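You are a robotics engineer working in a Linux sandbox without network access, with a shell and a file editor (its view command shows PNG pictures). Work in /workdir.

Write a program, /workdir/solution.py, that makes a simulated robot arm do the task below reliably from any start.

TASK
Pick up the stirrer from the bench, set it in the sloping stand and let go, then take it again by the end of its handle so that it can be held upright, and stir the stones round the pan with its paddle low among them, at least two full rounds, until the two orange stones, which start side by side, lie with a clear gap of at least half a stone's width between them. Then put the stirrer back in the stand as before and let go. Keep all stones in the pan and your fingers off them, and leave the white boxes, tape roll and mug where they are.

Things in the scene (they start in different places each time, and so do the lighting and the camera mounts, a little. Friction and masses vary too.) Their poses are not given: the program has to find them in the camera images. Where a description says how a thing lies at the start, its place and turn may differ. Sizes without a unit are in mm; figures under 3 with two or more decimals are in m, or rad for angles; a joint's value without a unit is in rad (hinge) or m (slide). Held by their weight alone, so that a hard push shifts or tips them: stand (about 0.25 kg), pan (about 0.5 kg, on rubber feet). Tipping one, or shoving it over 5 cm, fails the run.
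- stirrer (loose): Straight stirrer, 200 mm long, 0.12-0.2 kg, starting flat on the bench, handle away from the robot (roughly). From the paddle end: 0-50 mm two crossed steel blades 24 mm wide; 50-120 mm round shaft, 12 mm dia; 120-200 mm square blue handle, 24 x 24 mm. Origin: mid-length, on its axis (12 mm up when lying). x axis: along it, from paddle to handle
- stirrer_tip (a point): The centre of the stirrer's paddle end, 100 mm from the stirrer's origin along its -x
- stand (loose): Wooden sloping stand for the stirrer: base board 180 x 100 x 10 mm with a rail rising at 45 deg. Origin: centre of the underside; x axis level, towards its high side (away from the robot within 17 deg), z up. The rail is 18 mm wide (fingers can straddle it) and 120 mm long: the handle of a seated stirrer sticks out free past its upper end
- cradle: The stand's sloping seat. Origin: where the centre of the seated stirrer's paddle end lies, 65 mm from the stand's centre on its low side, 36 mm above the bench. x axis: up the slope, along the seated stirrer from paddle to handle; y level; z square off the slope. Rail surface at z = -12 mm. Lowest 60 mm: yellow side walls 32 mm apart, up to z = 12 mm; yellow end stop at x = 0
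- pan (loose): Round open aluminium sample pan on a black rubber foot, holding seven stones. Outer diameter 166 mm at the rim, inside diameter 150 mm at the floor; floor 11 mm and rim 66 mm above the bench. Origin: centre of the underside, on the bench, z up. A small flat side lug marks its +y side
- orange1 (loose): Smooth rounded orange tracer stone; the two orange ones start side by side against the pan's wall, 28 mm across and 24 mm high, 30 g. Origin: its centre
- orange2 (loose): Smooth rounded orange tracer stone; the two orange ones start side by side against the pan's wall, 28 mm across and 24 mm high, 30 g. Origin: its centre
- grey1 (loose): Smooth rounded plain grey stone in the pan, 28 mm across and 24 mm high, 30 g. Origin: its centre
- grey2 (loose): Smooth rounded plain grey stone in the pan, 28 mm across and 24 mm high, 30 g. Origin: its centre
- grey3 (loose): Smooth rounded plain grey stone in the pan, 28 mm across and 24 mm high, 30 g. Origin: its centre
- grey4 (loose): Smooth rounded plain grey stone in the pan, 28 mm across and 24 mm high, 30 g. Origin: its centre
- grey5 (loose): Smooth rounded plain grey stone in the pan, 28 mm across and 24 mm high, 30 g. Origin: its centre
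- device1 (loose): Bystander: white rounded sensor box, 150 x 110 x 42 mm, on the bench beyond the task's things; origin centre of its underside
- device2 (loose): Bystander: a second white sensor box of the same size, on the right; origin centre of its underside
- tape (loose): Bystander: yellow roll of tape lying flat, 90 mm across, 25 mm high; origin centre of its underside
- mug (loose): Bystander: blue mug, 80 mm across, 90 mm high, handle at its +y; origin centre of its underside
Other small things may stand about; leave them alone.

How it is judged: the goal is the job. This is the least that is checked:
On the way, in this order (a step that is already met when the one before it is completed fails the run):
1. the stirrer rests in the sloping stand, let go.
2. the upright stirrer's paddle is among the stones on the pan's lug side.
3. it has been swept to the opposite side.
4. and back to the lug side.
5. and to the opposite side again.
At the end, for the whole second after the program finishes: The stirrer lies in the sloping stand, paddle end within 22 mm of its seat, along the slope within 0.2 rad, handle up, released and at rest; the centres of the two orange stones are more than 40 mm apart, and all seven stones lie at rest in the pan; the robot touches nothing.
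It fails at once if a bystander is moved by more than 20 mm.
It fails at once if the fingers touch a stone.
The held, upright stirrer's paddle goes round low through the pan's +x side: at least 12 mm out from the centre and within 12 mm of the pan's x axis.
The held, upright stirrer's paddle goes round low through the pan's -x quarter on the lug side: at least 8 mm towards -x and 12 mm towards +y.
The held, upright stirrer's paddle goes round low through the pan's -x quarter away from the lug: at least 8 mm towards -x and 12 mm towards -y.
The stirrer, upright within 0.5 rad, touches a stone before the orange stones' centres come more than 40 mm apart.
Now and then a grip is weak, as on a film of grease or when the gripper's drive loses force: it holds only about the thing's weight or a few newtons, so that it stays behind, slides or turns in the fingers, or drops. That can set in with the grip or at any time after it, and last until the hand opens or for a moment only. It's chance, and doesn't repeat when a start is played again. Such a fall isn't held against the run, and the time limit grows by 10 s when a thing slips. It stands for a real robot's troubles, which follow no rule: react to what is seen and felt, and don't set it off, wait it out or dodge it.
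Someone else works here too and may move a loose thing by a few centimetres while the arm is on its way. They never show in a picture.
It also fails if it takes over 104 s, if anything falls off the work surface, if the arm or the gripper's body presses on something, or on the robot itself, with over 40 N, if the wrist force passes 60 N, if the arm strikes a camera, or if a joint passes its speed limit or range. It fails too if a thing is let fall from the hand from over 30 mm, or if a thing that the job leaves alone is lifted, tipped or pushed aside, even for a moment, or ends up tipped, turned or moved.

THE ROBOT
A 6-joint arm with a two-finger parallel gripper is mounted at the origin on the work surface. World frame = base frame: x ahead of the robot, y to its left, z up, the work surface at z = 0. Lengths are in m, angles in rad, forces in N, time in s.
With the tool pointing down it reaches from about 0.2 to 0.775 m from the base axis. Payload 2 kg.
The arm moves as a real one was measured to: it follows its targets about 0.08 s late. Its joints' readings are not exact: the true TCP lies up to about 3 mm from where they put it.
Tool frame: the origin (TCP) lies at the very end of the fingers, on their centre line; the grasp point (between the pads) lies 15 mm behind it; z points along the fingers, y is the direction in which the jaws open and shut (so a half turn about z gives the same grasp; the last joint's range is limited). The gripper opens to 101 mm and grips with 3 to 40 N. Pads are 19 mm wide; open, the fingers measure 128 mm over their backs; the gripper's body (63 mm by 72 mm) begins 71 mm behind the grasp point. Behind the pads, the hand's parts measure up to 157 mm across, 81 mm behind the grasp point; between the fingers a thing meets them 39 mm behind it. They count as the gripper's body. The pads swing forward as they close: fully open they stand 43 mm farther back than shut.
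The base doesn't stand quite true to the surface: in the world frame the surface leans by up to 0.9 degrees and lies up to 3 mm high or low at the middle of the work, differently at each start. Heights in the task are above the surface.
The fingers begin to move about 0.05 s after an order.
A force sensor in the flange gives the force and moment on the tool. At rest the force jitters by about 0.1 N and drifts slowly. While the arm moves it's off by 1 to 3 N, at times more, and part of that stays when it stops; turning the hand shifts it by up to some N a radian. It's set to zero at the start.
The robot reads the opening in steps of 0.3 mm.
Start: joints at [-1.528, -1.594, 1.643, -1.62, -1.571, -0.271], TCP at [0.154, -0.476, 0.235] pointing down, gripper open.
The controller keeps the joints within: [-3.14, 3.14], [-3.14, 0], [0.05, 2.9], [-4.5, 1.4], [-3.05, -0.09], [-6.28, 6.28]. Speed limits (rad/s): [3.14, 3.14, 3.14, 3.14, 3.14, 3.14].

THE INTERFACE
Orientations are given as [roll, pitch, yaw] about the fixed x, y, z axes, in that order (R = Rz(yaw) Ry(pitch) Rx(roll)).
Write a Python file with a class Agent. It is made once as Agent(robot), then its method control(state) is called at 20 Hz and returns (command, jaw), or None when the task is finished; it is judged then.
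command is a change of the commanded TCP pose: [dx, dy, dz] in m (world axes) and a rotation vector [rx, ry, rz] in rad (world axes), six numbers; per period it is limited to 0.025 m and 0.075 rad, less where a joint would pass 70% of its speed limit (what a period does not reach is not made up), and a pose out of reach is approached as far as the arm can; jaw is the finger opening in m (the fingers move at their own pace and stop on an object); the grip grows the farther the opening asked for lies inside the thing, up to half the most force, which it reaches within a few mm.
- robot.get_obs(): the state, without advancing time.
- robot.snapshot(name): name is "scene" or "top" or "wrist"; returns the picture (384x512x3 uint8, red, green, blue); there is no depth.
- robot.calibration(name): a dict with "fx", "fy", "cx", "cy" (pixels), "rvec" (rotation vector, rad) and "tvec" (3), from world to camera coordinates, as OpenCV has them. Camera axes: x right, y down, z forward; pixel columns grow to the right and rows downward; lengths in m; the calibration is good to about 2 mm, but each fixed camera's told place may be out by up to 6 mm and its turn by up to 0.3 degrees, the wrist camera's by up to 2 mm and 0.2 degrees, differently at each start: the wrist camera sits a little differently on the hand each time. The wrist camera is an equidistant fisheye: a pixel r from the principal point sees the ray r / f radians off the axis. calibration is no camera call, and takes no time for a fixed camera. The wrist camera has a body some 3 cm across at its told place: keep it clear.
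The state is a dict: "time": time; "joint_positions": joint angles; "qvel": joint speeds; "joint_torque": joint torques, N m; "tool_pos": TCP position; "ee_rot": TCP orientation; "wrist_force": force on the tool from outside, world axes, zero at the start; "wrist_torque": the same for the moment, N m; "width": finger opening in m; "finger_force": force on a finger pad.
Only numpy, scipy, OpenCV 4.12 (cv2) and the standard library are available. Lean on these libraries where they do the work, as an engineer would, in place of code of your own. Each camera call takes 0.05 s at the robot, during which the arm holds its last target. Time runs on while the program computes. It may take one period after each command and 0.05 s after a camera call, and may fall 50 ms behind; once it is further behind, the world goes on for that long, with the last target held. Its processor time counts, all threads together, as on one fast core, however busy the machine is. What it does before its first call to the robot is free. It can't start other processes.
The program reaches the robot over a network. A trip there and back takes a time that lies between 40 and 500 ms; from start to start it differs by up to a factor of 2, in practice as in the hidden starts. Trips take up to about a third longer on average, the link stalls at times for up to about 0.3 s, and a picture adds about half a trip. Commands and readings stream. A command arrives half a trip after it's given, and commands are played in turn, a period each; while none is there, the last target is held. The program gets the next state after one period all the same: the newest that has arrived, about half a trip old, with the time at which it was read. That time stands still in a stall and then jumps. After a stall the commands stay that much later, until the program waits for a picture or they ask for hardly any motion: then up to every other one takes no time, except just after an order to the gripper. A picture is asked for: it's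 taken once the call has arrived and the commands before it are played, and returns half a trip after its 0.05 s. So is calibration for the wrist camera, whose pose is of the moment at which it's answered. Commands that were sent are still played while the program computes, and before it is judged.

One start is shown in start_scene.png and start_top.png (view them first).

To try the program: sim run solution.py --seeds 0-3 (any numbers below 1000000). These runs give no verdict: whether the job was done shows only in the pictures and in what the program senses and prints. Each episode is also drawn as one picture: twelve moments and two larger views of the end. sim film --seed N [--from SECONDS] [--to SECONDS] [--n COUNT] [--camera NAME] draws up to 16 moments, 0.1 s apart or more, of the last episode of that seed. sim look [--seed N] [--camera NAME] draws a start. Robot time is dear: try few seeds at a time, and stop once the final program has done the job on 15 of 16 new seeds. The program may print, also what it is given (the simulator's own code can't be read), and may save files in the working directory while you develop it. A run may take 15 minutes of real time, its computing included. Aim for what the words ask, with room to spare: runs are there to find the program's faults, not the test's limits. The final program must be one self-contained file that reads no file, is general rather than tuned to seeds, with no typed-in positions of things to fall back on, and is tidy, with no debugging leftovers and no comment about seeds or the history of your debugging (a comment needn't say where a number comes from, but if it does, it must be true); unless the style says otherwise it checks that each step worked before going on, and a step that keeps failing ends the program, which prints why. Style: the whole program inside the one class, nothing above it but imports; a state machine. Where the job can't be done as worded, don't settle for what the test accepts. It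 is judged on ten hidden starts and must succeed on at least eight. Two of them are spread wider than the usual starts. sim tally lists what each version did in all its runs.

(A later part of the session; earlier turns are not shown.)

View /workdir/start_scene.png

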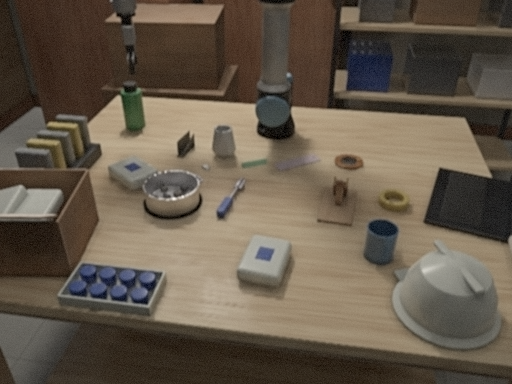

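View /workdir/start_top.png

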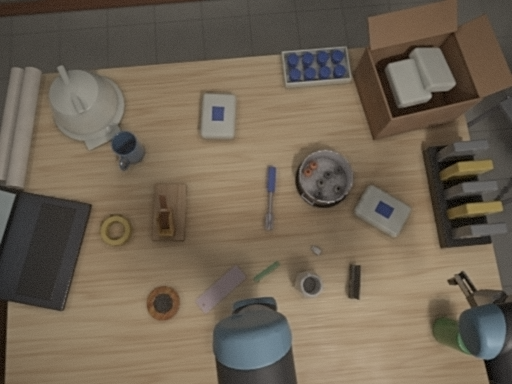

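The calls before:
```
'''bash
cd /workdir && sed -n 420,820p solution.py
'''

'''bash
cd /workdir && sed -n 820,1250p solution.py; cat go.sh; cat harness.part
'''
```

```text
        """The hand leans towards the handle's end, unless that takes it out over unknown clutter."""
        rise = self.rise_of(stirrer)
        if self.first_spot is not None:
            hand = self.apply(stirrer, (0.2, 0, 0))
            if np.linalg.norm((hand - self.first_spot)[:2]) > 0.21:
                return np.clip(1.55 - rise, 0.7, 1.55)
        return np.clip(1.55 - rise, 0.7, self.SIDE_ANGLE)

    def end_grip(self, stirrer):
        """The grip by the handle's end, as nearly along it as the arm can reach at the stand."""
        seated = self.seated_pose()
        return stirrer @ np.linalg.inv(seated) @ self.plan_grip(seated, self.END_PLACE, self.END_ANGLE, 0.015)

    def level(self, stirrer):
        """The stirrer's pose without roll about its axis; standing, with its z face towards the robot."""
        x, y, z = stirrer[:3, 0]
        if z < self.STANDING:
            return self.pose(stirrer[:3, 3], np.arctan2(y, x), np.arcsin(z))
        T = min((self.rolled(stirrer, k * np.pi / 2) for k in range(4)), key=lambda T: T[:2, 2] @ T[:2, 3])
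        return self.pose(T[:3, 3], self.yaw_of(T), self.rise_of(T))

    def squared(self, stirrer):
        """The pose to grip by: the jaws take out a small roll, the hand follows a larger one."""
        level = self.level(stirrer)
        roll = (self.turn_between(level, stirrer) @ level[:3, 0] + np.pi / 4) % (np.pi / 2) - np.pi / 4
        return self.rolled(level, np.clip(roll, -0.55, 0.55)) if abs(roll) > 0.25 else level

    def clearance(self, T):
        """Least distance between the open hand at T and the pan (with its lug anywhere) or the rail."""
        points = self.apply(T, np.vstack(self.hand_parts(self.JAW_NARROW)))
        x, y, z = (points - self.pan[:3, 3]).T
        to_pan = np.maximum(np.hypot(x, y) - self.LUG_RADIUS, z - self.PAN_RIM)
        x, y, z = self.apply(np.linalg.inv(self.stand), points).T
        to_rail = np.max([np.abs(x + 0.022) - 0.06, np.abs(y) - 0.023, z - 0.115], axis=0)
        return min(to_pan.min(), to_rail.min())

    def close_on_stirrer(self, opening):
        """Closes the fingers on the resting stirrer, again if the grip feels weak."""
        for _ in range(3):
            yield from self.set_jaw(self.JAW_SHUT)
            if not 0.02 < self.obs["width"] < 0.036:
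                self.report("the fingers missed the handle")
                return False
            if self.obs["finger_force"] >= self.FIRM_FORCE:
                T = np.linalg.inv(self.tool()) @ self.stirrer
                self.held = self.pose((T[0, 3], 0, T[2, 3]), rise=np.arctan2(T[2, 0], T[0, 0]))
                self.gripped, self.watch_force = self.held, True
                return True
            self.report("the grip feels weak; gripping again")
            yield from self.set_jaw(opening)
        return False

    def let_go(self, opening):
        self.held, self.watch_force = None, False
        yield from self.set_jaw(opening)

    def check_hold(self, update=True, tolerance=1.0):
        """Takes a wrist picture, checks in it that the stirrer hasn't slipped, and returns it.
        Without update, a slight change is put down to the background and ignored."""
        before, view = self.held, self.wrist_view()
        self.measure_hold(view)
        turn = np.linalg.norm(self.turn_between(before, self.held))
        slide = np.subtract(*(self.apply(np.linalg.inv(T), self.PAD_CENTRE) for T in (self.held, self.gripped)))
        change = max(turn / 0.2, abs(slide[0]) / 0.0045, abs(slide[2]) / 0.008)
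        if change > tolerance:
            raise self.Slipping(f"turned by {turn:.2f} rad, slid by {1000 * np.linalg.norm(slide):.0f} mm")
        if not update and change < 0.4:
            self.held = before
        return view

    def seated_pose(self):
        """The seated stirrer's thin shaft rests on the rail's end, so it slopes a little less."""
        return self.stand @ self.cradle @ self.pose((0, 0, 0.004), rise=-0.08)

    def stand_viewpoint(self):
        """A tool pose, turned as for seating, that shows the whole cradle beside the held stirrer."""
        inward = np.sign(self.pan[1, 3] - self.stand[1, 3])
        T = self.seated_pose() @ np.linalg.inv(self.held)
        T[:3, 3] = self.apply(self.stand, self.stand_model["pivot"])
        T = T @ self.pose((-0.05, 0.08 * inward, -0.06 - self.held[2, 3]))
        too_low = max(0.11 - (T @ self.held)[2, 3], 0)
        return self.within_reach(T @ self.pose((0, 0, too_low / T[2, 2])))

    def is_seated(self):
        T = np.linalg.inv(self.stand @ self.cradle) @ self.stirrer
        return np.linalg.norm(T[:3, 3]) < 0.016 and T[0, 0] > np.cos(0.16)

    def is_flat(self):
        return self.handle_middle()[2] < 0.03

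    def is_standing(self):
        return self.stirrer[2, 0] >= self.STANDING

    def handle_middle(self):
        return self.apply(self.stirrer, (self.HANDLE_MIDDLE, 0, 0))

    # ------------------------------------------------------------------ stirring

    def pan_bearing(self):
        return np.arctan2(self.pan[1, 3], self.pan[0, 3])

    def pan_viewpoint(self):
        """A tool pose that shows the whole pan beside the held stirrer, as steeply as the arm can."""
        inward = np.sign(self.stand[1, 3] - self.pan[1, 3])
        for tilt in np.arange(0.1, 0.9, 0.05):
            eye = self.pose((-0.37 * np.tan(tilt + 0.16), 0.115 * inward, 0.42), rise=np.pi + tilt)
            T = self.pose(self.pan[:3, 3], self.pan_bearing()) @ eye @ self.pose(-self.mount[:3, 3])
            if self.reachable(T):
                break
        return T

    def orange_bearing(self):
        x, y = self.oranges.mean(0)
        return np.arctan2(y, x)

    def are_parted(self, margin=0.0):
        """Whether the orange stones are seen to be apart, by a further margin while there is time."""
        least = self.PARTED + (margin if self.time_left() > 36 else 0.0)
        return self.oranges is not None and np.linalg.norm(np.subtract(*self.oranges)) > least

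    def paddle_polar(self):
        """Radius, angle and height of the paddle end about the pan, and the stirrer's yaw and rise."""
        T = self.target @ self.held
        x, y, z = T[:3, 3] - self.pan[:3, 3]
        return np.array([np.hypot(x, y), np.arctan2(y, x), z, self.yaw_of(T), self.rise_of(T)])

    def contact_moment(self):
        """The wrist moment less that of the tilted hand's and stirrer's weight."""
        return self.obs["wrist_torque"] - 2.1 * np.cross(self.tool()[:3, 2], (0, 0, -1))

    def look_into_pan(self):
        yield from self.settle()
        view = self.check_hold()
        if self.track_pan(view):
            self.track_oranges(view)

    def sweep(self, radius, angle, yaw):
        """Takes the upright paddle on round the pan by angle, giving way to stones that jam."""
        start = self.paddle_polar()
        end = np.array([radius, start[1] + angle, self.STIR_HEIGHT, yaw, np.pi / 2])
        give = 0.0

        def path(share):
            nonlocal give
            early = min(share * max(abs(angle), 1), 1)
            r, a, z, heading, rise = start + (end - start) * (early, share, early, share, early)
            moment = self.contact_moment() - self.rest_moment
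            outward = (moment[0] * np.sin(a) - moment[1] * np.cos(a)) / 0.37  # lever from flange to paddle
            give = np.clip(0.93 * give + 0.0005 * (outward - np.clip(outward, -1.2, 1.2)), -0.008, 0.004)
            tip = self.pan[:3, 3] + ((r + give) * np.cos(a), (r + give) * np.sin(a), z)
            return self.pose(tip, heading, rise) @ np.linalg.inv(self.held)

        duration = max(abs(angle) / 1.6, abs(yaw - start[3]) / 0.55, abs(radius - start[0]) / 0.03, 0.5)
        if not (yield from self.follow(path, duration, force_limit=18)):
            raise self.Slipping("the paddle is stuck")
        self.swept += angle

    # ------------------------------------------------------------------ motion

    def tool(self):
        T = self.pose(self.obs["tool_pos"])
        T[:3, :3] = Rotation.from_euler("xyz", self.obs["ee_rot"]).as_matrix()
        return T

    @staticmethod
    def reachable(T, spare=0.027):
        """Whether the arm (UR5e link lengths) is neither folded onto itself nor fully stretched at T."""
        wrist = T[:3, 3] - 0.333 * T[:3, 2]
        base = np.arctan2(wrist[1], wrist[0]) - np.arcsin(min(0.1333 / np.hypot(*wrist[:2]), 1))
        side = np.array([-np.sin(base), np.cos(base), 0])
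        link = np.cross(T[:3, 2], side)
        span = wrist - 0.0997 * link / np.linalg.norm(link) - 0.1333 * side - (0, 0, 0.1625)
        return 0.21 < np.linalg.norm(span) < 0.8172 - spare and np.hypot(*wrist[:2]) > 0.17

    def within_reach(self, T):
        """A viewpoint, drawn in towards the base as far as the arm needs."""
        for _ in range(30):
            if self.reachable(T, spare=0.015):
                break
            T = self.pose(-0.01 * T[:3, 3] * (1, 1, 0)) @ T
        return T

    def step_to(self, T):
        """One control period; also feels whether the stirrer is still firmly held."""
        command = np.r_[T[:3, 3] - self.target[:3, 3], self.turn_between(self.target, T)]
        self.target = T
        yield command, self.jaw
        if self.held is not None and self.obs["width"] < 0.016:
            raise self.Dropped
        if self.watch_force and self.obs["finger_force"] < self.FIRM_FORCE:
            raise self.Slipping("the grip has lost force")

    def wait(self, periods):
        for _ in range(periods):
            yield from self.step_to(self.target)

    def settle(self):
        """Waits until the arm is at rest; False if that is short of its target."""
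        moving_at = self.obs["time"]
        for _ in range(40):
            yield from self.wait(1)
            tool = self.tool()
            if np.abs(self.obs["qvel"]).max() > 0.06:
                moving_at = self.obs["time"]
            elif (np.linalg.norm((tool - self.target)[:3, 3]) < 0.001
                  and np.linalg.norm(self.turn_between(tool, self.target)) < 0.005):
                return True
            elif self.obs["time"] > moving_at + 0.6:
                break
        self.target = self.tool()
        return False

    def follow(self, path, duration, force_limit):
        """Runs along path(0..1) with a soft start and stop; False if a force stopped it."""
        rest = np.array(self.obs["wrist_force"])
        count = max(int(np.ceil(duration * 20)), 4)
        pace = np.sin(np.pi * (np.arange(count) + 0.5) / count)
        for share in np.cumsum(pace) / pace.sum():
            yield from self.step_to(path(share))
            if np.linalg.norm(self.obs["wrist_force"] - rest) > force_limit:
                self.report("stopped by a contact")
                yield from self.step_to(self.tool())
                return False
        return True

    def move(self, goal, speed=0.25, force_limit=np.inf, about=(0, 0, 0), arch=0.0, settle=True):
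        """Moves the tool to goal; False if a force stopped it. The point about (tool frame) goes
        straight, or in an arch whose height is the given share of the way."""
        def coordinates(T):
            yaw, rise = self.yaw_of(T), self.rise_of(T)
            return np.r_[self.apply(T, about), yaw, rise, self.turn_between(self.pose(yaw=yaw, rise=rise), T)]

        start = coordinates(self.target)
        change = coordinates(goal) - start
        way = np.linalg.norm(change[:3])

        def path(share):
            now = start + share * change
            T = self.pose(now[:3] + (0, 0, arch * way * np.sin(np.pi * share)), *now[3:5])
            T[:3, :3] = Rotation.from_rotvec(now[5:]).as_matrix() @ T[:3, :3]
            return T @ self.pose(np.negative(about))

        length = max(way, np.linalg.norm((goal - self.target)[:3, 3]))
        tilt = np.linalg.norm(change[4:])
        duration = max(length / speed, np.hypot(change[3] / 0.8, tilt / 0.5), 2.2 * np.sqrt(length + 0.3 * tilt))
        free = yield from self.follow(path, duration, force_limit)
        if free and settle and not (yield from self.settle()):
            free = yield from self.move(goal, speed, force_limit, about, settle=False)
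            yield from self.settle()
        return free

    def carry(self, goal, **how):
        """Moves the held stirrer to goal, leading with its paddle end."""
        return (yield from self.move(goal @ np.linalg.inv(self.held), about=self.held[:3, 3], **how))

    def rise_to(self, height):
        if height > self.target[2, 3]:
            yield from self.move(self.within_reach(self.raised(self.target, height - self.target[2, 3])), settle=False)

    def lift_clear(self):
        """Lifts the held stirrer until its paddle end is above the pan's rim and the stand's walls."""
        yield from self.rise_to(self.target[2, 3] + 0.1 - self.apply(self.target, self.held[:3, 3])[2])

    def find_again(self):
        """Draws the hand back and looks for the stand and the pan from above."""
        yield from self.lift_clear()
        yield from self.carry(self.pose((*0.7 * self.first_spot[:2], 0.16), rise=self.rise_of(self.target @ self.held)))
        view = self.top_view()
        stand, pan = self.spot_stand(view), self.spot_pan(view)
        self.stand = self.stand if stand is None else stand
        self.pan = self.pan if pan is None else pan

    def set_jaw(self, opening):
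        """Orders an opening and waits until the fingers have stopped."""
        self.jaw = opening
        yield from self.wait(7)
        width, since = self.obs["width"], self.obs["time"]
        for _ in range(30):
            yield from self.wait(1)
            if abs(self.obs["width"] - opening) < 0.001:
                return
            if abs(self.obs["width"] - width) > 0.0007:
                width, since = self.obs["width"], self.obs["time"]
            elif opening < width and self.obs["finger_force"] > 0.5 and self.obs["time"] > since + 0.2:
                return

    # ------------------------------------------------------------------ finding things

    def top_view(self):
        calibration = self.robot.calibration("top")
        return self.make_view(self.robot.snapshot("top"), calibration, self.camera_pose(calibration), False)

    def wrist_view(self):
        image = self.robot.snapshot("wrist")
        self.obs = self.robot.get_obs()
        view = self.make_view(image, self.lens, self.tool() @ self.mount, True)
        self.hide(view, self.tool(), self.hand_parts(self.obs["width"]))
        return view

    def hide(self, view, T, parts):
        """Marks what lies behind these convex parts at pose T as unseen."""
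        for points in parts:
            hull = cv2.convexHull(self.project(view, self.apply(T, points)).astype(np.float32))
            view.cover.append(hull)
            cv2.fillConvexPoly(view.visible, hull.round().astype(np.int32), 0)

    def hide_stirrer(self, view, T):
        self.hide(view, T, [points for _, points in self.stirrer_model["parts"]])

    @staticmethod
    def in_workspace(points):
        points = np.reshape(points, (-1, 3))
        return points[(points[:, 0] > 0.2) & (np.hypot(points[:, 0], points[:, 1]) < 0.85)]

    def spot_stand(self, view):
        model = self.stand_model
        near_yellow = cv2.dilate(view.contrast["yellow"], np.ones((15, 15))) > 0.05
        places = self.in_workspace(self.unproject(view, np.argwhere(near_yellow)[:, ::-1], model["pivot"][2]))
        stand, score = self.search(model, [view], self.candidates(model, places, np.linspace(-0.45, 0.45, 7)))
        return stand if score > 0.3 else None

    def spot_pan(self, view):
        places = self.in_workspace(self.grid(range(200, 850, 8), range(-800, 800, 8), [0]))
        pan, score = self.search(self.pan_model, [view], self.candidates(self.pan_model, places, [0]))
        return self.refine(self.pan_model, [view], pan, self.pan_model["spread"])[0] if score > 0.4 else None

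    def blue_patches(self, view):
        """Centres of the picture's blue patches, less those known not to be the handle."""
        _, _, stats, centres = cv2.connectedComponentsWithStats((view.contrast["blue"] > 0.33).astype(np.uint8))
        centres = centres[1:][stats[1:, cv2.CC_STAT_AREA] > (250 if view.fisheye else 30)]
        distances = np.linalg.norm(self.unproject(view, centres, self.LABEL_HEIGHT)[:, None] - self.decoys, axis=2)
        return centres[(distances > 0.03).all(1)]

    def spot_stirrer(self, views, heights, supports, least=0.3):
        """Tries each blue patch of the last view as the handle, at each of the heights, with the
        paddle end at each of the heights in supports. None if nothing scores the least."""
        view, candidates = views[-1], []
        centres = self.blue_patches(view)
        for height in heights:
            places = self.in_workspace(self.unproject(view, centres, height))
            rises = np.arcsin(np.minimum(np.subtract(height, supports) / self.HANDLE_MIDDLE, 1))
            candidates.append(self.candidates(self.stirrer_model, places, np.arange(0, 2 * np.pi, 0.08), rises))
        stirrer, score = self.search(self.stirrer_model, views, np.concatenate(candidates))
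        return stirrer if score > least else None

    def spot_standing(self, views, least):
        """As spot_stirrer, for a stirrer on its paddle end. Only the handle's top may look blue then."""
        centres = self.blue_patches(views[-1])
        places = [(x, y, z) for height in np.arange(0.15, 0.215, 0.005)
                  for x, y, _ in self.unproject(views[-1], centres, height)
                  for z in self.HANDLE_MIDDLE + np.array([0, 0.5, 1]) * self.PAN_FLOOR]
        candidates = self.candidates(self.handle_model, self.in_workspace(places), np.arange(0, np.pi, 0.2), [np.pi / 2])
        stirrer, score = self.search(self.handle_model, views, candidates)
        return stirrer if score > least else None

    def measure_seated(self, views):
        """The stirrer's pose if its handle shows where the stand would hold it, else None."""
        T, fit = self.refine(dict(self.handle_model, pivot=np.zeros(3)), views, self.seated_pose(),
                             (0.005, 0.001, 0.001, 0.05, 0.03, 0.02), reaches=(12, 8, 5, 3))
        return T if fit > 0.55 and self.search(self.handle_model, views, T[None])[1] > 0.7 else None

    def measure_stirrer(self, views):
        """The stirrer's pose: seated if that fits, else the best of lying flat, leaning and standing."""
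        seated = self.measure_seated(views)
        if seated is not None:
            return seated

        def guesses():
            any_roll = (0, -0.4, 0.4, 0.8)
            yield self.spot_stirrer(views, np.arange(0.002, 0.026, 0.005), (0.014, 0.04)), [0], 0.01
            yield self.spot_stirrer(views, np.arange(0.035, 0.17, 0.01), (0.014, 0.04, 0.075)), any_roll, 0.1
            yield self.spot_standing(views, least=0.3), any_roll, 0.1

        results = [(None, 0.0)]
        for start, rolls, roll_spread in guesses():
            for roll in rolls if start is not None else ():
                T, fit = self.refine(self.stirrer_model, views, self.rolled(start, roll),
                                     (0.01, 0.01, 0.01, roll_spread, 0.15, 0.1), reaches=(12, 8, 5, 3))
                results.append((T, fit * min(self.search(self.handle_model, views, T[None])[1] / 0.6, 1)))
            stirrer, fit = max(results, key=lambda result: result[1])
            if fit > 0.65:
                break
        return stirrer if fit > 0.35 else None

    def recheck_stirrer(self, view):
        """Improves the stirrer's pose by a close-up; False if it has been moved since it was measured."""
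        in_plane = (0.003, 0.005, 0.001, 0.001, 0.001, 0.001)
        along = np.array([self.stirrer @ self.pose((x, 0, 0)) for x in np.arange(-0.05, 0.051, 0.01)])
        here, best = (self.search(self.handle_model, [view], poses)[1] for poses in (self.stirrer[None], along))
        seen, fit = self.refine(self.handle_model, [view], self.stirrer, in_plane)
        if fit < 0.35 or here < 0.6 * best or np.linalg.norm((seen - self.stirrer)[:3, 3]) > 0.007:
            return False
        roll_spread = 0.001 if self.is_flat() or self.is_seated() else 0.1
        seen, _ = self.refine(self.handle_model, [*self.views, view], self.stirrer,
                              (0.003, 0.003, 0.003, roll_spread, 0.001, 0.001), reaches=(5, 3))
        self.stirrer, _ = self.refine(self.handle_model, [view], seen, in_plane, reaches=(4, 3))
        return True

    def handle_rows(self, view, holds):
        """For each in-hand pose, by how many picture rows the handle's two ends lie below those of
        the blue stretch that is seen between the pads."""
```

```text
        the blue stretch that is seen between the pads."""
        across = np.linspace((0.1, 0, -0.012), (-0.064, 0, -0.012), 330)
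        midway, at_pads = self.project(view, self.apply(self.tool(), across)), np.abs(across[:, 0]) < 0.012
        blue = self.sample(view.contrast["blue"], midway)
        runs, _ = ndimage.label(blue > max(0.45 * np.median(blue[at_pads]), 0.19))
        seen = midway[runs == runs[(blue * at_pads).argmax()], 1]
        T, handle = self.tool() @ holds, self.handle_model["parts"][0][1]
        rows = self.project(view, handle @ T[:, :3, :3].transpose(0, 2, 1) + T[:, None, :3, 3])[..., 1]
        return np.minimum([rows.min(1), rows.max(1)], midway[-1, 1]).T - (seen.min(), seen.max())

    def fit_hold(self, view, starts, reaches=(12, 8, 5, 3)):
        """The best in-hand pose reached from any of starts, and how well it fits."""
        # A handle caught askew keeps the jaws further apart.
        skew = np.arcsin(min(self.obs["width"] / 0.0335, 1)) - np.pi / 4
        results = []
        for hold, roll in itertools.product(starts, (-skew, skew) if skew > 0.06 else [0]):
            hold = self.rolled(hold, roll - np.arctan2(-hold[1, 2], hold[1, 1]))
            model = dict(self.stirrer_model, pivot=self.apply(np.linalg.inv(hold), self.PAD_CENTRE), least_points=80)
            spread = (0.003, 0.002, 0.001, 0.06 if roll else 0.002, 0.06, 0.003)
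            T, fit = self.refine(model, [view], self.tool() @ hold, spread, reaches)
            hold = np.linalg.inv(self.tool()) @ T
            near, far = self.handle_rows(view, hold[None])[0]
            # Blue beyond the handle's far end may be background, so that isn't held against a pose.
            results.append((hold, fit - 0.02 * np.clip(max(abs(near), far) - 4, 0, 15)))
        return max(results, key=lambda result: result[1])

    def measure_hold(self, view):
        """Measures how the stirrer lies between the pads, and marks it as hiding part of the view."""
        if self.obs["finger_force"] < 0.3:
            raise self.Dropped
        place = self.apply(np.linalg.inv(self.gripped), self.PAD_CENTRE)
        expected = self.pose(self.PAD_CENTRE - self.apply(self.held, place)) @ self.held
        hold, fit = self.fit_hold(view, [expected], reaches=(3, 3))
        other, other_fit = self.fit_hold(view, [expected])
        if other_fit > fit + 0.02:
            hold, fit = other, other_fit
        if fit < 0.5:
            # Its weight can only swing the stirrer towards the fingers' direction, or a little away.
            least_rise = min(self.rise_of(self.held), 1.5 * np.pi - 0.6) - 0.3
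            starts = np.array([holds[np.abs(self.handle_rows(view, holds)).max(1).argmin()]
                               for holds in self.possible_holds if self.rise_of(holds[0]) > least_rise])
            misses = np.abs(self.handle_rows(view, starts)).max(1)
            other, other_fit = self.fit_hold(view, starts[misses < misses.min() + 6])
            if other_fit > max(fit + 0.15, 0.5 if fit > 0.25 else 0):
                hold, fit = other, other_fit
        if fit > 0.25:
            self.held = hold
        self.hide_stirrer(view, self.tool() @ self.held)

    def track(self, model, pose, view, turns):
        """Measures a thing that stands at or within some centimetres of pose; None if it isn't seen."""
        places = self.apply(pose, model["pivot"]) + self.grid(range(-72, 73, 4), range(-72, 73, 4), [0])
        found, _ = self.search(model, [view], self.candidates(model, places, self.yaw_of(pose) + np.array(turns)))
        T, fit = self.refine(model, [view], pose, model["spread"])
        other, other_fit = self.refine(model, [view], found, model["spread"])
        if other_fit > fit + 0.03:
            T, fit = other, other_fit
        return self.pose(T[:3, 3], self.yaw_of(T)) if fit > model["least_fit"] else None

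    def track_stand(self, view):
        stand = self.track(self.stand_model, self.stand, view, (-0.24, -0.12, 0, 0.12, 0.24))
        if stand is not None:
            self.stand = stand
        return stand is not None

    def track_pan(self, view):
        pan = self.track(self.pan_model, self.pan, view, (0,))
        if pan is not None:
            self.pan = pan
        return pan is not None

    def track_oranges(self, view):
        """Notes where the orange stones are, if both show; not their reflections in wall and paddle."""
        inside = view.visible > 0
        for radius, height in ((0.076, self.STONE_MIDDLE), (0.08, self.PAN_RIM)):
            outline = self.project(view, self.apply(self.pan, self.ring(radius, height, 48)))
            inside &= cv2.fillPoly(np.zeros(inside.shape, np.uint8), [outline.round().astype(np.int32)], 1) > 0
        if not inside.any():
            return
        # Glare can wash the colour out, so it is judged against the pan's grey and the strongest orange.
        warmth = (view.contrast["brown"] - np.median(view.contrast["brown"][inside])) * inside
        mask = (warmth > np.clip(0.45 * warmth.max(), 0.06, 0.16)).astype(np.uint8)
        pixels = np.argwhere(cv2.morphologyEx(mask, cv2.MORPH_OPEN, np.ones((3, 3))))[:, ::-1]
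        points = self.unproject(view, pixels, self.pan[2, 3] + self.STONE_MIDDLE)[:, :2] - self.pan[:2, 3]
        stone_area = np.pi * (0.014 * view.focal[0] / np.linalg.norm((view.camera - self.pan)[:3, 3])) ** 2
        if len(points) < 0.3 * stone_area:
            return
        first = points[np.linalg.norm(points - points.mean(0), axis=1).argmax()]
        second = points[np.linalg.norm(points - first, axis=1).argmax()]
        centres, labels = kmeans2(points, np.array([first, second]), minit="matrix")
        distance = np.linalg.norm(centres[0] - centres[1])
        if np.bincount(labels).min() > 0.14 * stone_area and distance > 0.022:
            self.oranges = centres
            self.report(f"orange stones {1000 * distance:.0f} mm apart")

    def find_gap(self, view):
        """The place in the pan with the plainest floor around it, relative to the pan's centre."""
        clutter = np.minimum(ndimage.gaussian_gradient_magnitude(view.shade, 2.0), 0.08) ** 2
        clutter[view.contrast["brown"] > 0.05] = 0.08 ** 2  # the orange stones
        places = self.grid(range(-44, 45, 2), range(-44, 45, 2), [0])
        places = places[np.linalg.norm(places, axis=1) < 0.044]
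        column = self.grid(range(-21, 22, 3), range(-21, 22, 3), [24])
        column = column[np.linalg.norm(column[:, :2], axis=1) < 0.022]
        seen = self.sample(clutter, self.project(view, self.pan[:3, 3] + places[:, None] + column), outside=1.0)
        return places[(seen @ (0.026 - np.linalg.norm(column[:, :2], axis=1))).argmin(), :2]

    # ------------------------------------------------------------------ model fitting

    def build_models(self):
        """Each model has convex parts (colour, corners) for the edge fit, and probes
        (colour, points that have it, points that lack it) for the coarse search."""
        grid, ring = self.grid, self.ring
        self.cradle = self.pose((-0.065, 0, 0.036), rise=np.pi / 4)

        def sloped(*coordinates):
            return self.apply(self.cradle, grid(*coordinates))

        wall, rail = (10, 25, 40, 52), (85, 98, 112)
        self.stand_model = dict(
            pivot=self.apply(self.cradle, (0.03, 0, 0)), spread=(0.01, 0.01, 0.003, 0.001, 0.001, 0.1),
            least_points=40, least_fit=0.55,
            parts=[("yellow", sloped((-5, 60), (16, 21), (-12, 12))),
                   ("yellow", sloped((-5, 60), (-21, -16), (-12, 12))),
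                   ("yellow", sloped((-5, 0), (-21, 21), (-12, 12))),
                   ("brown", sloped((55, 120), (-9, 9), (-20, -12)))],
            probes=[("yellow", sloped(wall, [18], [8]), sloped(wall, [36], [8])),
                    ("yellow", sloped(wall, [-18], [8]), sloped(wall, [-36], [8])),
                    ("yellow", sloped(wall, (-18, 18), [8]), sloped((25, 40), [0], [-12])),
                    ("yellow", sloped([-1], (-16, -8, 8, 16), [4]), sloped([-25], (-16, 16), [12])),
                    ("brown", sloped((20, 35, 50), (-6, 6), [-12]), sloped(wall, (-40, 40), [0])),
                    ("brown", sloped(rail, (0, 5), [-12]), sloped(rail, [24], [-12])),
                    ("brown", sloped(rail, (-5, 0), [-12]), sloped(rail, [-24], [-12]))])
        self.pan_model = dict(
            pivot=np.zeros(3), spread=(0.01, 0.01, 0.004, 0.001, 0.001, 1e-4), least_points=60, least_fit=0.7,
            parts=[("steel", ring(0.083, self.PAN_RIM, 64))],
            probes=[("steel", inner, outer) for inner, outer in zip(
                np.split(ring(0.072, self.PAN_RIM, 24), 4), np.split(ring(0.096, self.PAN_RIM, 24), 4))])
        # The stirrer's frame has its origin at the paddle end and x towards the handle.
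        handle = np.vstack([grid((120, 200), (-9.5, 9.5), (-9.5, 9.5)),
                            grid((122.5, 197.5), (-12, 12), (-9.5, 9.5)),
                            grid((122.5, 197.5), (-9.5, 9.5), (-12, 12))])
        shaft = np.vstack([ring(0.0057, x, 12)[:, ::-1] for x in (0.045, 0.125)])
        self.stirrer_model = dict(
            pivot=np.array([self.HANDLE_MIDDLE, 0, 0]), least_points=30, mirrors=True,
            parts=[("blue", handle), ("steel", shaft),
                   ("steel", grid((0, 50), (-12, 12), (-3, 3))), ("steel", grid((0, 50), (-3, 3), (-12, 12)))],
            probes=[("blue", grid((126, 138, 150), (-6, 6), [0]), grid((100, 126, 138, 150), (-22, 22), [0])),
                    ("blue", grid((170, 182, 194), (-6, 6), [0]), grid((100, 170, 182, 194), (-22, 22), [0])),
                    ("blue", grid([123], (-4, 4), [0]), grid([98], (-9, 9), [0])),
                    ("blue", grid((170, 197), [0], [0]), grid([225], [0], [0])),
                    ("steel", grid((4, 20, 40, 65, 90), [0], [0]), grid((10, 40, 80), (-22, 22), [0]))])
        self.handle_model = dict(self.stirrer_model, parts=self.stirrer_model["parts"][:1],
                                 probes=self.stirrer_model["probes"][:4])
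        self.possible_holds = np.linalg.inv([
            [self.pose((0, 0, off)) @ self.grip(place, angle, -self.PAD_CENTRE[2])
             for place in np.arange(0.12, 0.208, 0.002) for off in (0, -0.004, 0.004)]
            for angle in np.arange(-0.7, 1.7, 0.1)])

    def hand_parts(self, width):
        """Corners of the gripper's body, fingers and finger links in the tool frame."""
        half = 500 * width
        end = np.sqrt(55 ** 2 - min(half + 3, 54) ** 2) - 55  # the fingers draw back as they open
        parts = [np.vstack([self.grid((-10, 10), (-36, 36), [-90]), self.grid((-32, 32), (-36, 36), (-116, -140))])]
        for side in (-1, 1):
            parts.append(self.grid((-9.5, 9.5), (side * half, side * (half + 12)), (end, end - 30)))
            parts.append(np.vstack([self.grid((-10, 10), (side * half, side * (half + 14)), [end - 30]),
                                    self.grid((-10, 10), [side * (half + 28)], (end - 44, end - 55)),
                                    self.grid((-10, 10), (side * 6, side * 30), [-90])]))
        return parts

    def make_view(self, image, calibration, camera, fisheye):
        """Colour maps of a picture, taken relative to the bench's wood to cancel the lighting."""
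        rgb = cv2.GaussianBlur(image.astype(np.float32), (0, 0), 0.7)
        r, g, b = rgb[::4, ::4].reshape(-1, 3).T
        wood = (g > 60) & (r > g) & (r < 1.35 * g) & (g > 1.1 * b) & (r > 1.25 * b) & (g < 1.6 * b)
        r, g, b = cv2.split(rgb / np.median(np.c_[r, g, b][wood if wood.any() else ...], axis=0))
        light = (r + g + b) / 3
        r, g, b = np.array([r, g, b]) / (cv2.GaussianBlur(light, (0, 0), 1.6) + 0.1)
        contrast = dict(blue=b - g, steel=b - r, yellow=2 * g - r - b, brown=r - g)
        level = {name: (np.clip(contrast[name], low, high) - low) / full
                 for name, (low, high, full, _) in self.COLOURS.items()}
        level["steel"] *= contrast["blue"] < 0.36
        return SimpleNamespace(
            contrast=contrast, level=level, shade=np.log(light + 0.1), camera=camera, fisheye=fisheye,
            cover=[], visible=np.ones_like(light),
            focal=np.array([calibration["fx"], calibration["fy"]]),
            centre=np.array([calibration["cx"], calibration["cy"]]))

    def candidates(self, model, places, yaws, rises=(0.0,)):
        """Poses with the model's pivot at each place, turned each way."""
        turns = np.tile(np.eye(4), (len(yaws) * len(rises), 1, 1))
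        turns[:, :3, :3] = Rotation.from_euler("ZY", [(yaw, -rise) for yaw in yaws for rise in rises]).as_matrix()
        poses = np.tile(turns @ self.pose(-model["pivot"]), (len(places), 1, 1))
        poses[:, :3, 3] += np.repeat(places, len(turns), axis=0)
        return poses

    def search(self, model, views, candidates):
        """The candidate pose whose colours match best, and its score (0 to 1)."""
        if len(candidates) == 0:
            return None, 0.0
        turns, places = candidates[:, :3, :3].transpose(0, 2, 1), candidates[:, None, :3, 3]

        def mean_level(view, colour, points):
            pixels = self.project(view, points @ turns + places)
            seen = self.sample(view.visible, pixels)
            total = (seen * self.sample(view.level[colour], pixels)).sum(1)
            return total / np.where(seen.sum(1) > 0.5, seen.sum(1), np.nan)

        scores = []
        for view, (colour, inside, outside) in itertools.product(views, model["probes"]):
            match = mean_level(view, colour, inside) - mean_level(view, colour, outside)
            scores.append(np.clip(np.nan_to_num(match, nan=0.3), 0.08, 1))  # an unseen probe says little
        scores = np.exp(np.log(scores).mean(0))
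        return candidates[scores.argmax()], scores.max()

    def find_edges(self, model, view, T, reach):
        """Matches points of the model's outline to colour edges within reach (pixels).
        Returns the points, their normals, the edge pixels, and how many points were tried."""
        corners = [self.project(view, self.apply(T, points)).astype(np.float32) for _, points in model["parts"]]
        hulls = [cv2.convexHull(pixels) for pixels in corners] + view.cover
        steps = np.arange(-reach, reach + 0.1, 0.25)
        matches, tried = [], 0
        for index, (colour, points) in enumerate(model["parts"]):
            order = cv2.convexHull(corners[index], returnPoints=False).ravel()
            spots, ahead = [], []
            for i, j in zip(order, np.roll(order, -1)):
                count = int(np.linalg.norm(corners[index][j] - corners[index][i]) / 4 + 0.7)
                for share in (np.arange(count) + 0.5) / max(count, 1):
                    spots.append(points[i] + share * (points[j] - points[i]))
                    ahead.append(spots[-1] + 0.01 * (points[j] - points[i]))
            spots, ahead = np.reshape(spots, (-1, 3)), np.reshape(ahead, (-1, 3))
            pixels = self.project(view, self.apply(T, spots))
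            normals = (self.project(view, self.apply(T, ahead)) - pixels)[:, ::-1] * (1, -1)
            normals /= np.linalg.norm(normals, axis=1, keepdims=True)
            others = hulls[:index] + hulls[index + 1:]
            clear = np.array([all(cv2.pointPolygonTest(hull, tuple(pixel), True) < -1.5 for hull in others)
                              for pixel in pixels], bool)
            line = pixels[:, None] + steps[:, None] * normals[:, None]
            gap = 1.5 * normals[:, None]
            drop = (self.sample(view.contrast[colour], line - gap, np.nan)
                    - self.sample(view.contrast[colour], line + gap, np.nan))
            clear &= ~np.isnan(drop[:, len(steps) // 2])
            drop = np.nan_to_num(drop) * (self.sample(view.level[colour], line - 1.5 * gap) > 0.1)
            drop = drop / self.COLOURS[colour][3]
            # Colour is blurred in the pictures; a step in brightness places the edge exactly,
            # and is all there is to go by where polished steel mirrors its surroundings.
            drop = np.where(drop > 1, drop, 0.4 if colour == "steel" and "mirrors" in model else 0)
            step = np.abs(self.sample(view.shade, line - 0.5 * gap) - self.sample(view.shade, line + 0.5 * gap))
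            strength = drop * (1 + np.minimum(step, 0.4) / 0.07) * (1 - 0.4 * (steps / reach) ** 2)
            best = strength.argmax(1)
            good = clear & (strength.max(1) > 1) & (np.abs(steps[best]) < reach)
            matches.append((spots[good], normals[good], line[np.arange(len(best)), best][good]))
            tried += clear.sum()
        return *(np.vstack(column) for column in zip(*matches)), tried

    def refine(self, model, views, start, spread, reaches=(8, 5, 3)):
        """Fits the model's outline to the pictures. spread says how far start may be off along
        and about its own axes. Returns the pose and the share of the outline that fits."""
        spread = np.asarray(spread, float)

        def moved(x):
            step = np.eye(4)
            step[:3, :3] = cv2.Rodrigues(x[3:] * spread[3:])[0]
            step[:3, 3] = x[:3] * spread[:3] + model["pivot"] - step[:3, :3] @ model["pivot"]
            return start @ step

        def misses(x, edges):
            T = moved(x)
            return [((self.project(view, self.apply(T, spots)) - pixels) * normals).sum(1)
                    for view, (spots, normals, pixels, _) in zip(views, edges)]

        def residuals(x, edges, scale):
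            miss = np.concatenate(misses(x, edges)) / scale
            return np.r_[0.4 * scale * np.sign(miss) * np.sqrt(np.log1p(miss ** 2)), x]

        x = np.zeros(6)
        for reach in reaches:
            edges = [self.find_edges(model, view, moved(x), reach) for view in views]
            x = least_squares(residuals, x, args=(edges, reach / 4), method="lm", ftol=1e-3, max_nfev=80).x
        fit = min((np.abs(miss) < 1.8).sum() / max(found[3], model["least_points"])
                  for miss, found in zip(misses(x, edges), edges))
        return moved(x), fit

    # ------------------------------------------------------------------ geometry

    @staticmethod
    def pose(position=(0, 0, 0), yaw=0.0, rise=0.0):
        """A pose whose x axis heads along yaw and climbs by rise."""
        T = np.eye(4)
        T[:3, :3] = Rotation.from_euler("ZY", [yaw, -rise]).as_matrix()
        T[:3, 3] = position
        return T

    @staticmethod
    def rolled(T, angle):
        roll = np.eye(4)
        roll[:3, :3] = Rotation.from_euler("x", angle).as_matrix()
        return T @ roll

    def raised(self, T, height):
        return self.pose((0, 0, height)) @ T

    @staticmethod
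    def apply(T, points):
        return np.asarray(points, float) @ T[:3, :3].T + T[:3, 3]

    @staticmethod
    def yaw_of(T):
        """Heading, taken from the y axis and wrapped so that the last joint stays in range."""
        return (np.arctan2(-T[0, 1], T[1, 1]) + 2.2) % (2 * np.pi) - 2.2

    @staticmethod
    def rise_of(T):
        """Climb of the x axis; pi for a tool that points down."""
        return (np.arctan2(T[2, 0], T[2, 2]) + 0.8) % (2 * np.pi) - 0.8

    @staticmethod
    def turn_between(A, B):
        return Rotation.from_matrix(B[:3, :3] @ A[:3, :3].T).as_rotvec()

    @staticmethod
    def grid(xs, ys, zs):
        """All combinations of coordinates given in mm, as points in m."""
        return np.array(list(itertools.product(xs, ys, zs)), float) / 1000

    @staticmethod
    def ring(radius, z, count):
        angles = np.linspace(0, 2 * np.pi, count, endpoint=False)
        return np.c_[radius * np.cos(angles), radius * np.sin(angles), np.full(count, z)]

    @staticmethod
    def camera_pose(calibration):
        T = np.eye(4)
        T[:3, :3] = Rotation.from_rotvec(np.ravel(calibration["rvec"])).as_matrix()
        T[:3, 3] = np.ravel(calibration["tvec"])
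        return np.linalg.inv(T)

    @staticmethod
    def project(view, points):
        p = (points - view.camera[:3, 3]) @ view.camera[:3, :3]
        if view.fisheye:
            off_axis = np.hypot(p[..., 0], p[..., 1]) + 1e-12
            scale = np.arctan2(off_axis, p[..., 2]) / off_axis
        else:
            scale = 1 / p[..., 2]
        return p[..., :2] * scale[..., None] * view.focal + view.centre

    @staticmethod
    def unproject(view, pixels, height):
        """The points at the given height that the pixels see."""
        xy = (pixels - view.centre) / view.focal
        if view.fisheye:
            angle = np.linalg.norm(xy, axis=1, keepdims=True) + 1e-12
            xy = xy * np.tan(angle) / angle
        rays, eye = np.c_[xy, np.ones(len(xy))] @ view.camera[:3, :3].T, view.camera[:3, 3]
        return eye + rays * (height - eye[2]) / rays[:, 2:]

    @staticmethod
    def sample(image, pixels, outside=0.0):
        return ndimage.map_coordinates(image, [pixels[..., 1], pixels[..., 0]], order=1, cval=outside)
cat solution.py harness.part $2 > dev.py; sim run dev.py --seeds $1 > o.txt; cat o.txt >> all.txt; grep -v '^         ' o.txt | grep -v 's  stir$' | sed -E 's/^ +([0-9.]+) s  /@\1 /; s/orange stones ([0-9]+) mm apart/o\1/; s/peaks.*limit\): //' | tr '\n' '~' | sed 's/~@/ | /g' | tr '~' '\n'


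import pickle as _pk, time as _tm
_Base = Agent
class Agent(_Base):
    def __init__(s, robot):
        s._log=[]; s._pics=[]; s._name='data/run_%d.pkl'%(_tm.time_ns()//1000%10**10); s._state=''
        super().__init__(robot); print(s._name)
    def report(s,t):
        s._state=t; super().report(t)
    def make_view(s,image,cal,cam,fish):
        s._pics.append(dict(im=image,cal=cal,cam=cam,fish=fish,t=s.obs['time'],tool=s.tool(),held=s.held,stand=s.stand,pan=s.pan,stirrer=s.stirrer,state=s._state))
        return super().make_view(image,cal,cam,fish)
    def control(s,st):
        try: r=super().control(st)
        except Exception:
            import traceback; print(traceback.format_exc()); r=None
        if r is not None and hasattr(s,'inject'): r=s.inject(st,r)
        s._log.append(dict(st,target=s.target,jaw=s.jaw,state=s._state))
        if r is None or s._pics or len(s._log)>5:
            with open(s._name,'ab') as f: _pk.dump((s._log,s._pics),f)
            s._log=[]; s._pics=[]
        return r
    def _pr(s,n,T,*x):
        if T is None: print('        ',n,None); return
        print('        ',n,(T[:3,3]*1000).round(1).tolist(),'yaw %.1f rise %.1f'%(np.degrees(s.yaw_of(T)),np.degrees(s.rise_of(T))),*x)
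    def refine(s,*a,**k):
        r=super().refine(*a,**k); s._f=getattr(s,'_f',[])[-2:]+[round(float(r[1]),2)]; return r
    def measure_hold(s,v):
        s._f=[]; r=super().measure_hold(v); s._pr('held',s.held,s._f,(s.apply(np.linalg.inv(s.held),(0,0,-.012))*1000).round(1).tolist(),round(s.obs['finger_force'],1)); return r
    def track(s,m,*a):
        r=super().track(m,*a); s._pr('pan' if m is s.pan_model else 'stand',r,s._f[-2:]); return r
    def measure_stirrer(s,v):
        r=super().measure_stirrer(v); s._pr('stirrer',r,s._f)
        if r is not None: s._pr(' in cradle',np.linalg.inv(s.stand@s.cradle)@r,'roll %.2f'%r[2,1])
        return r
```

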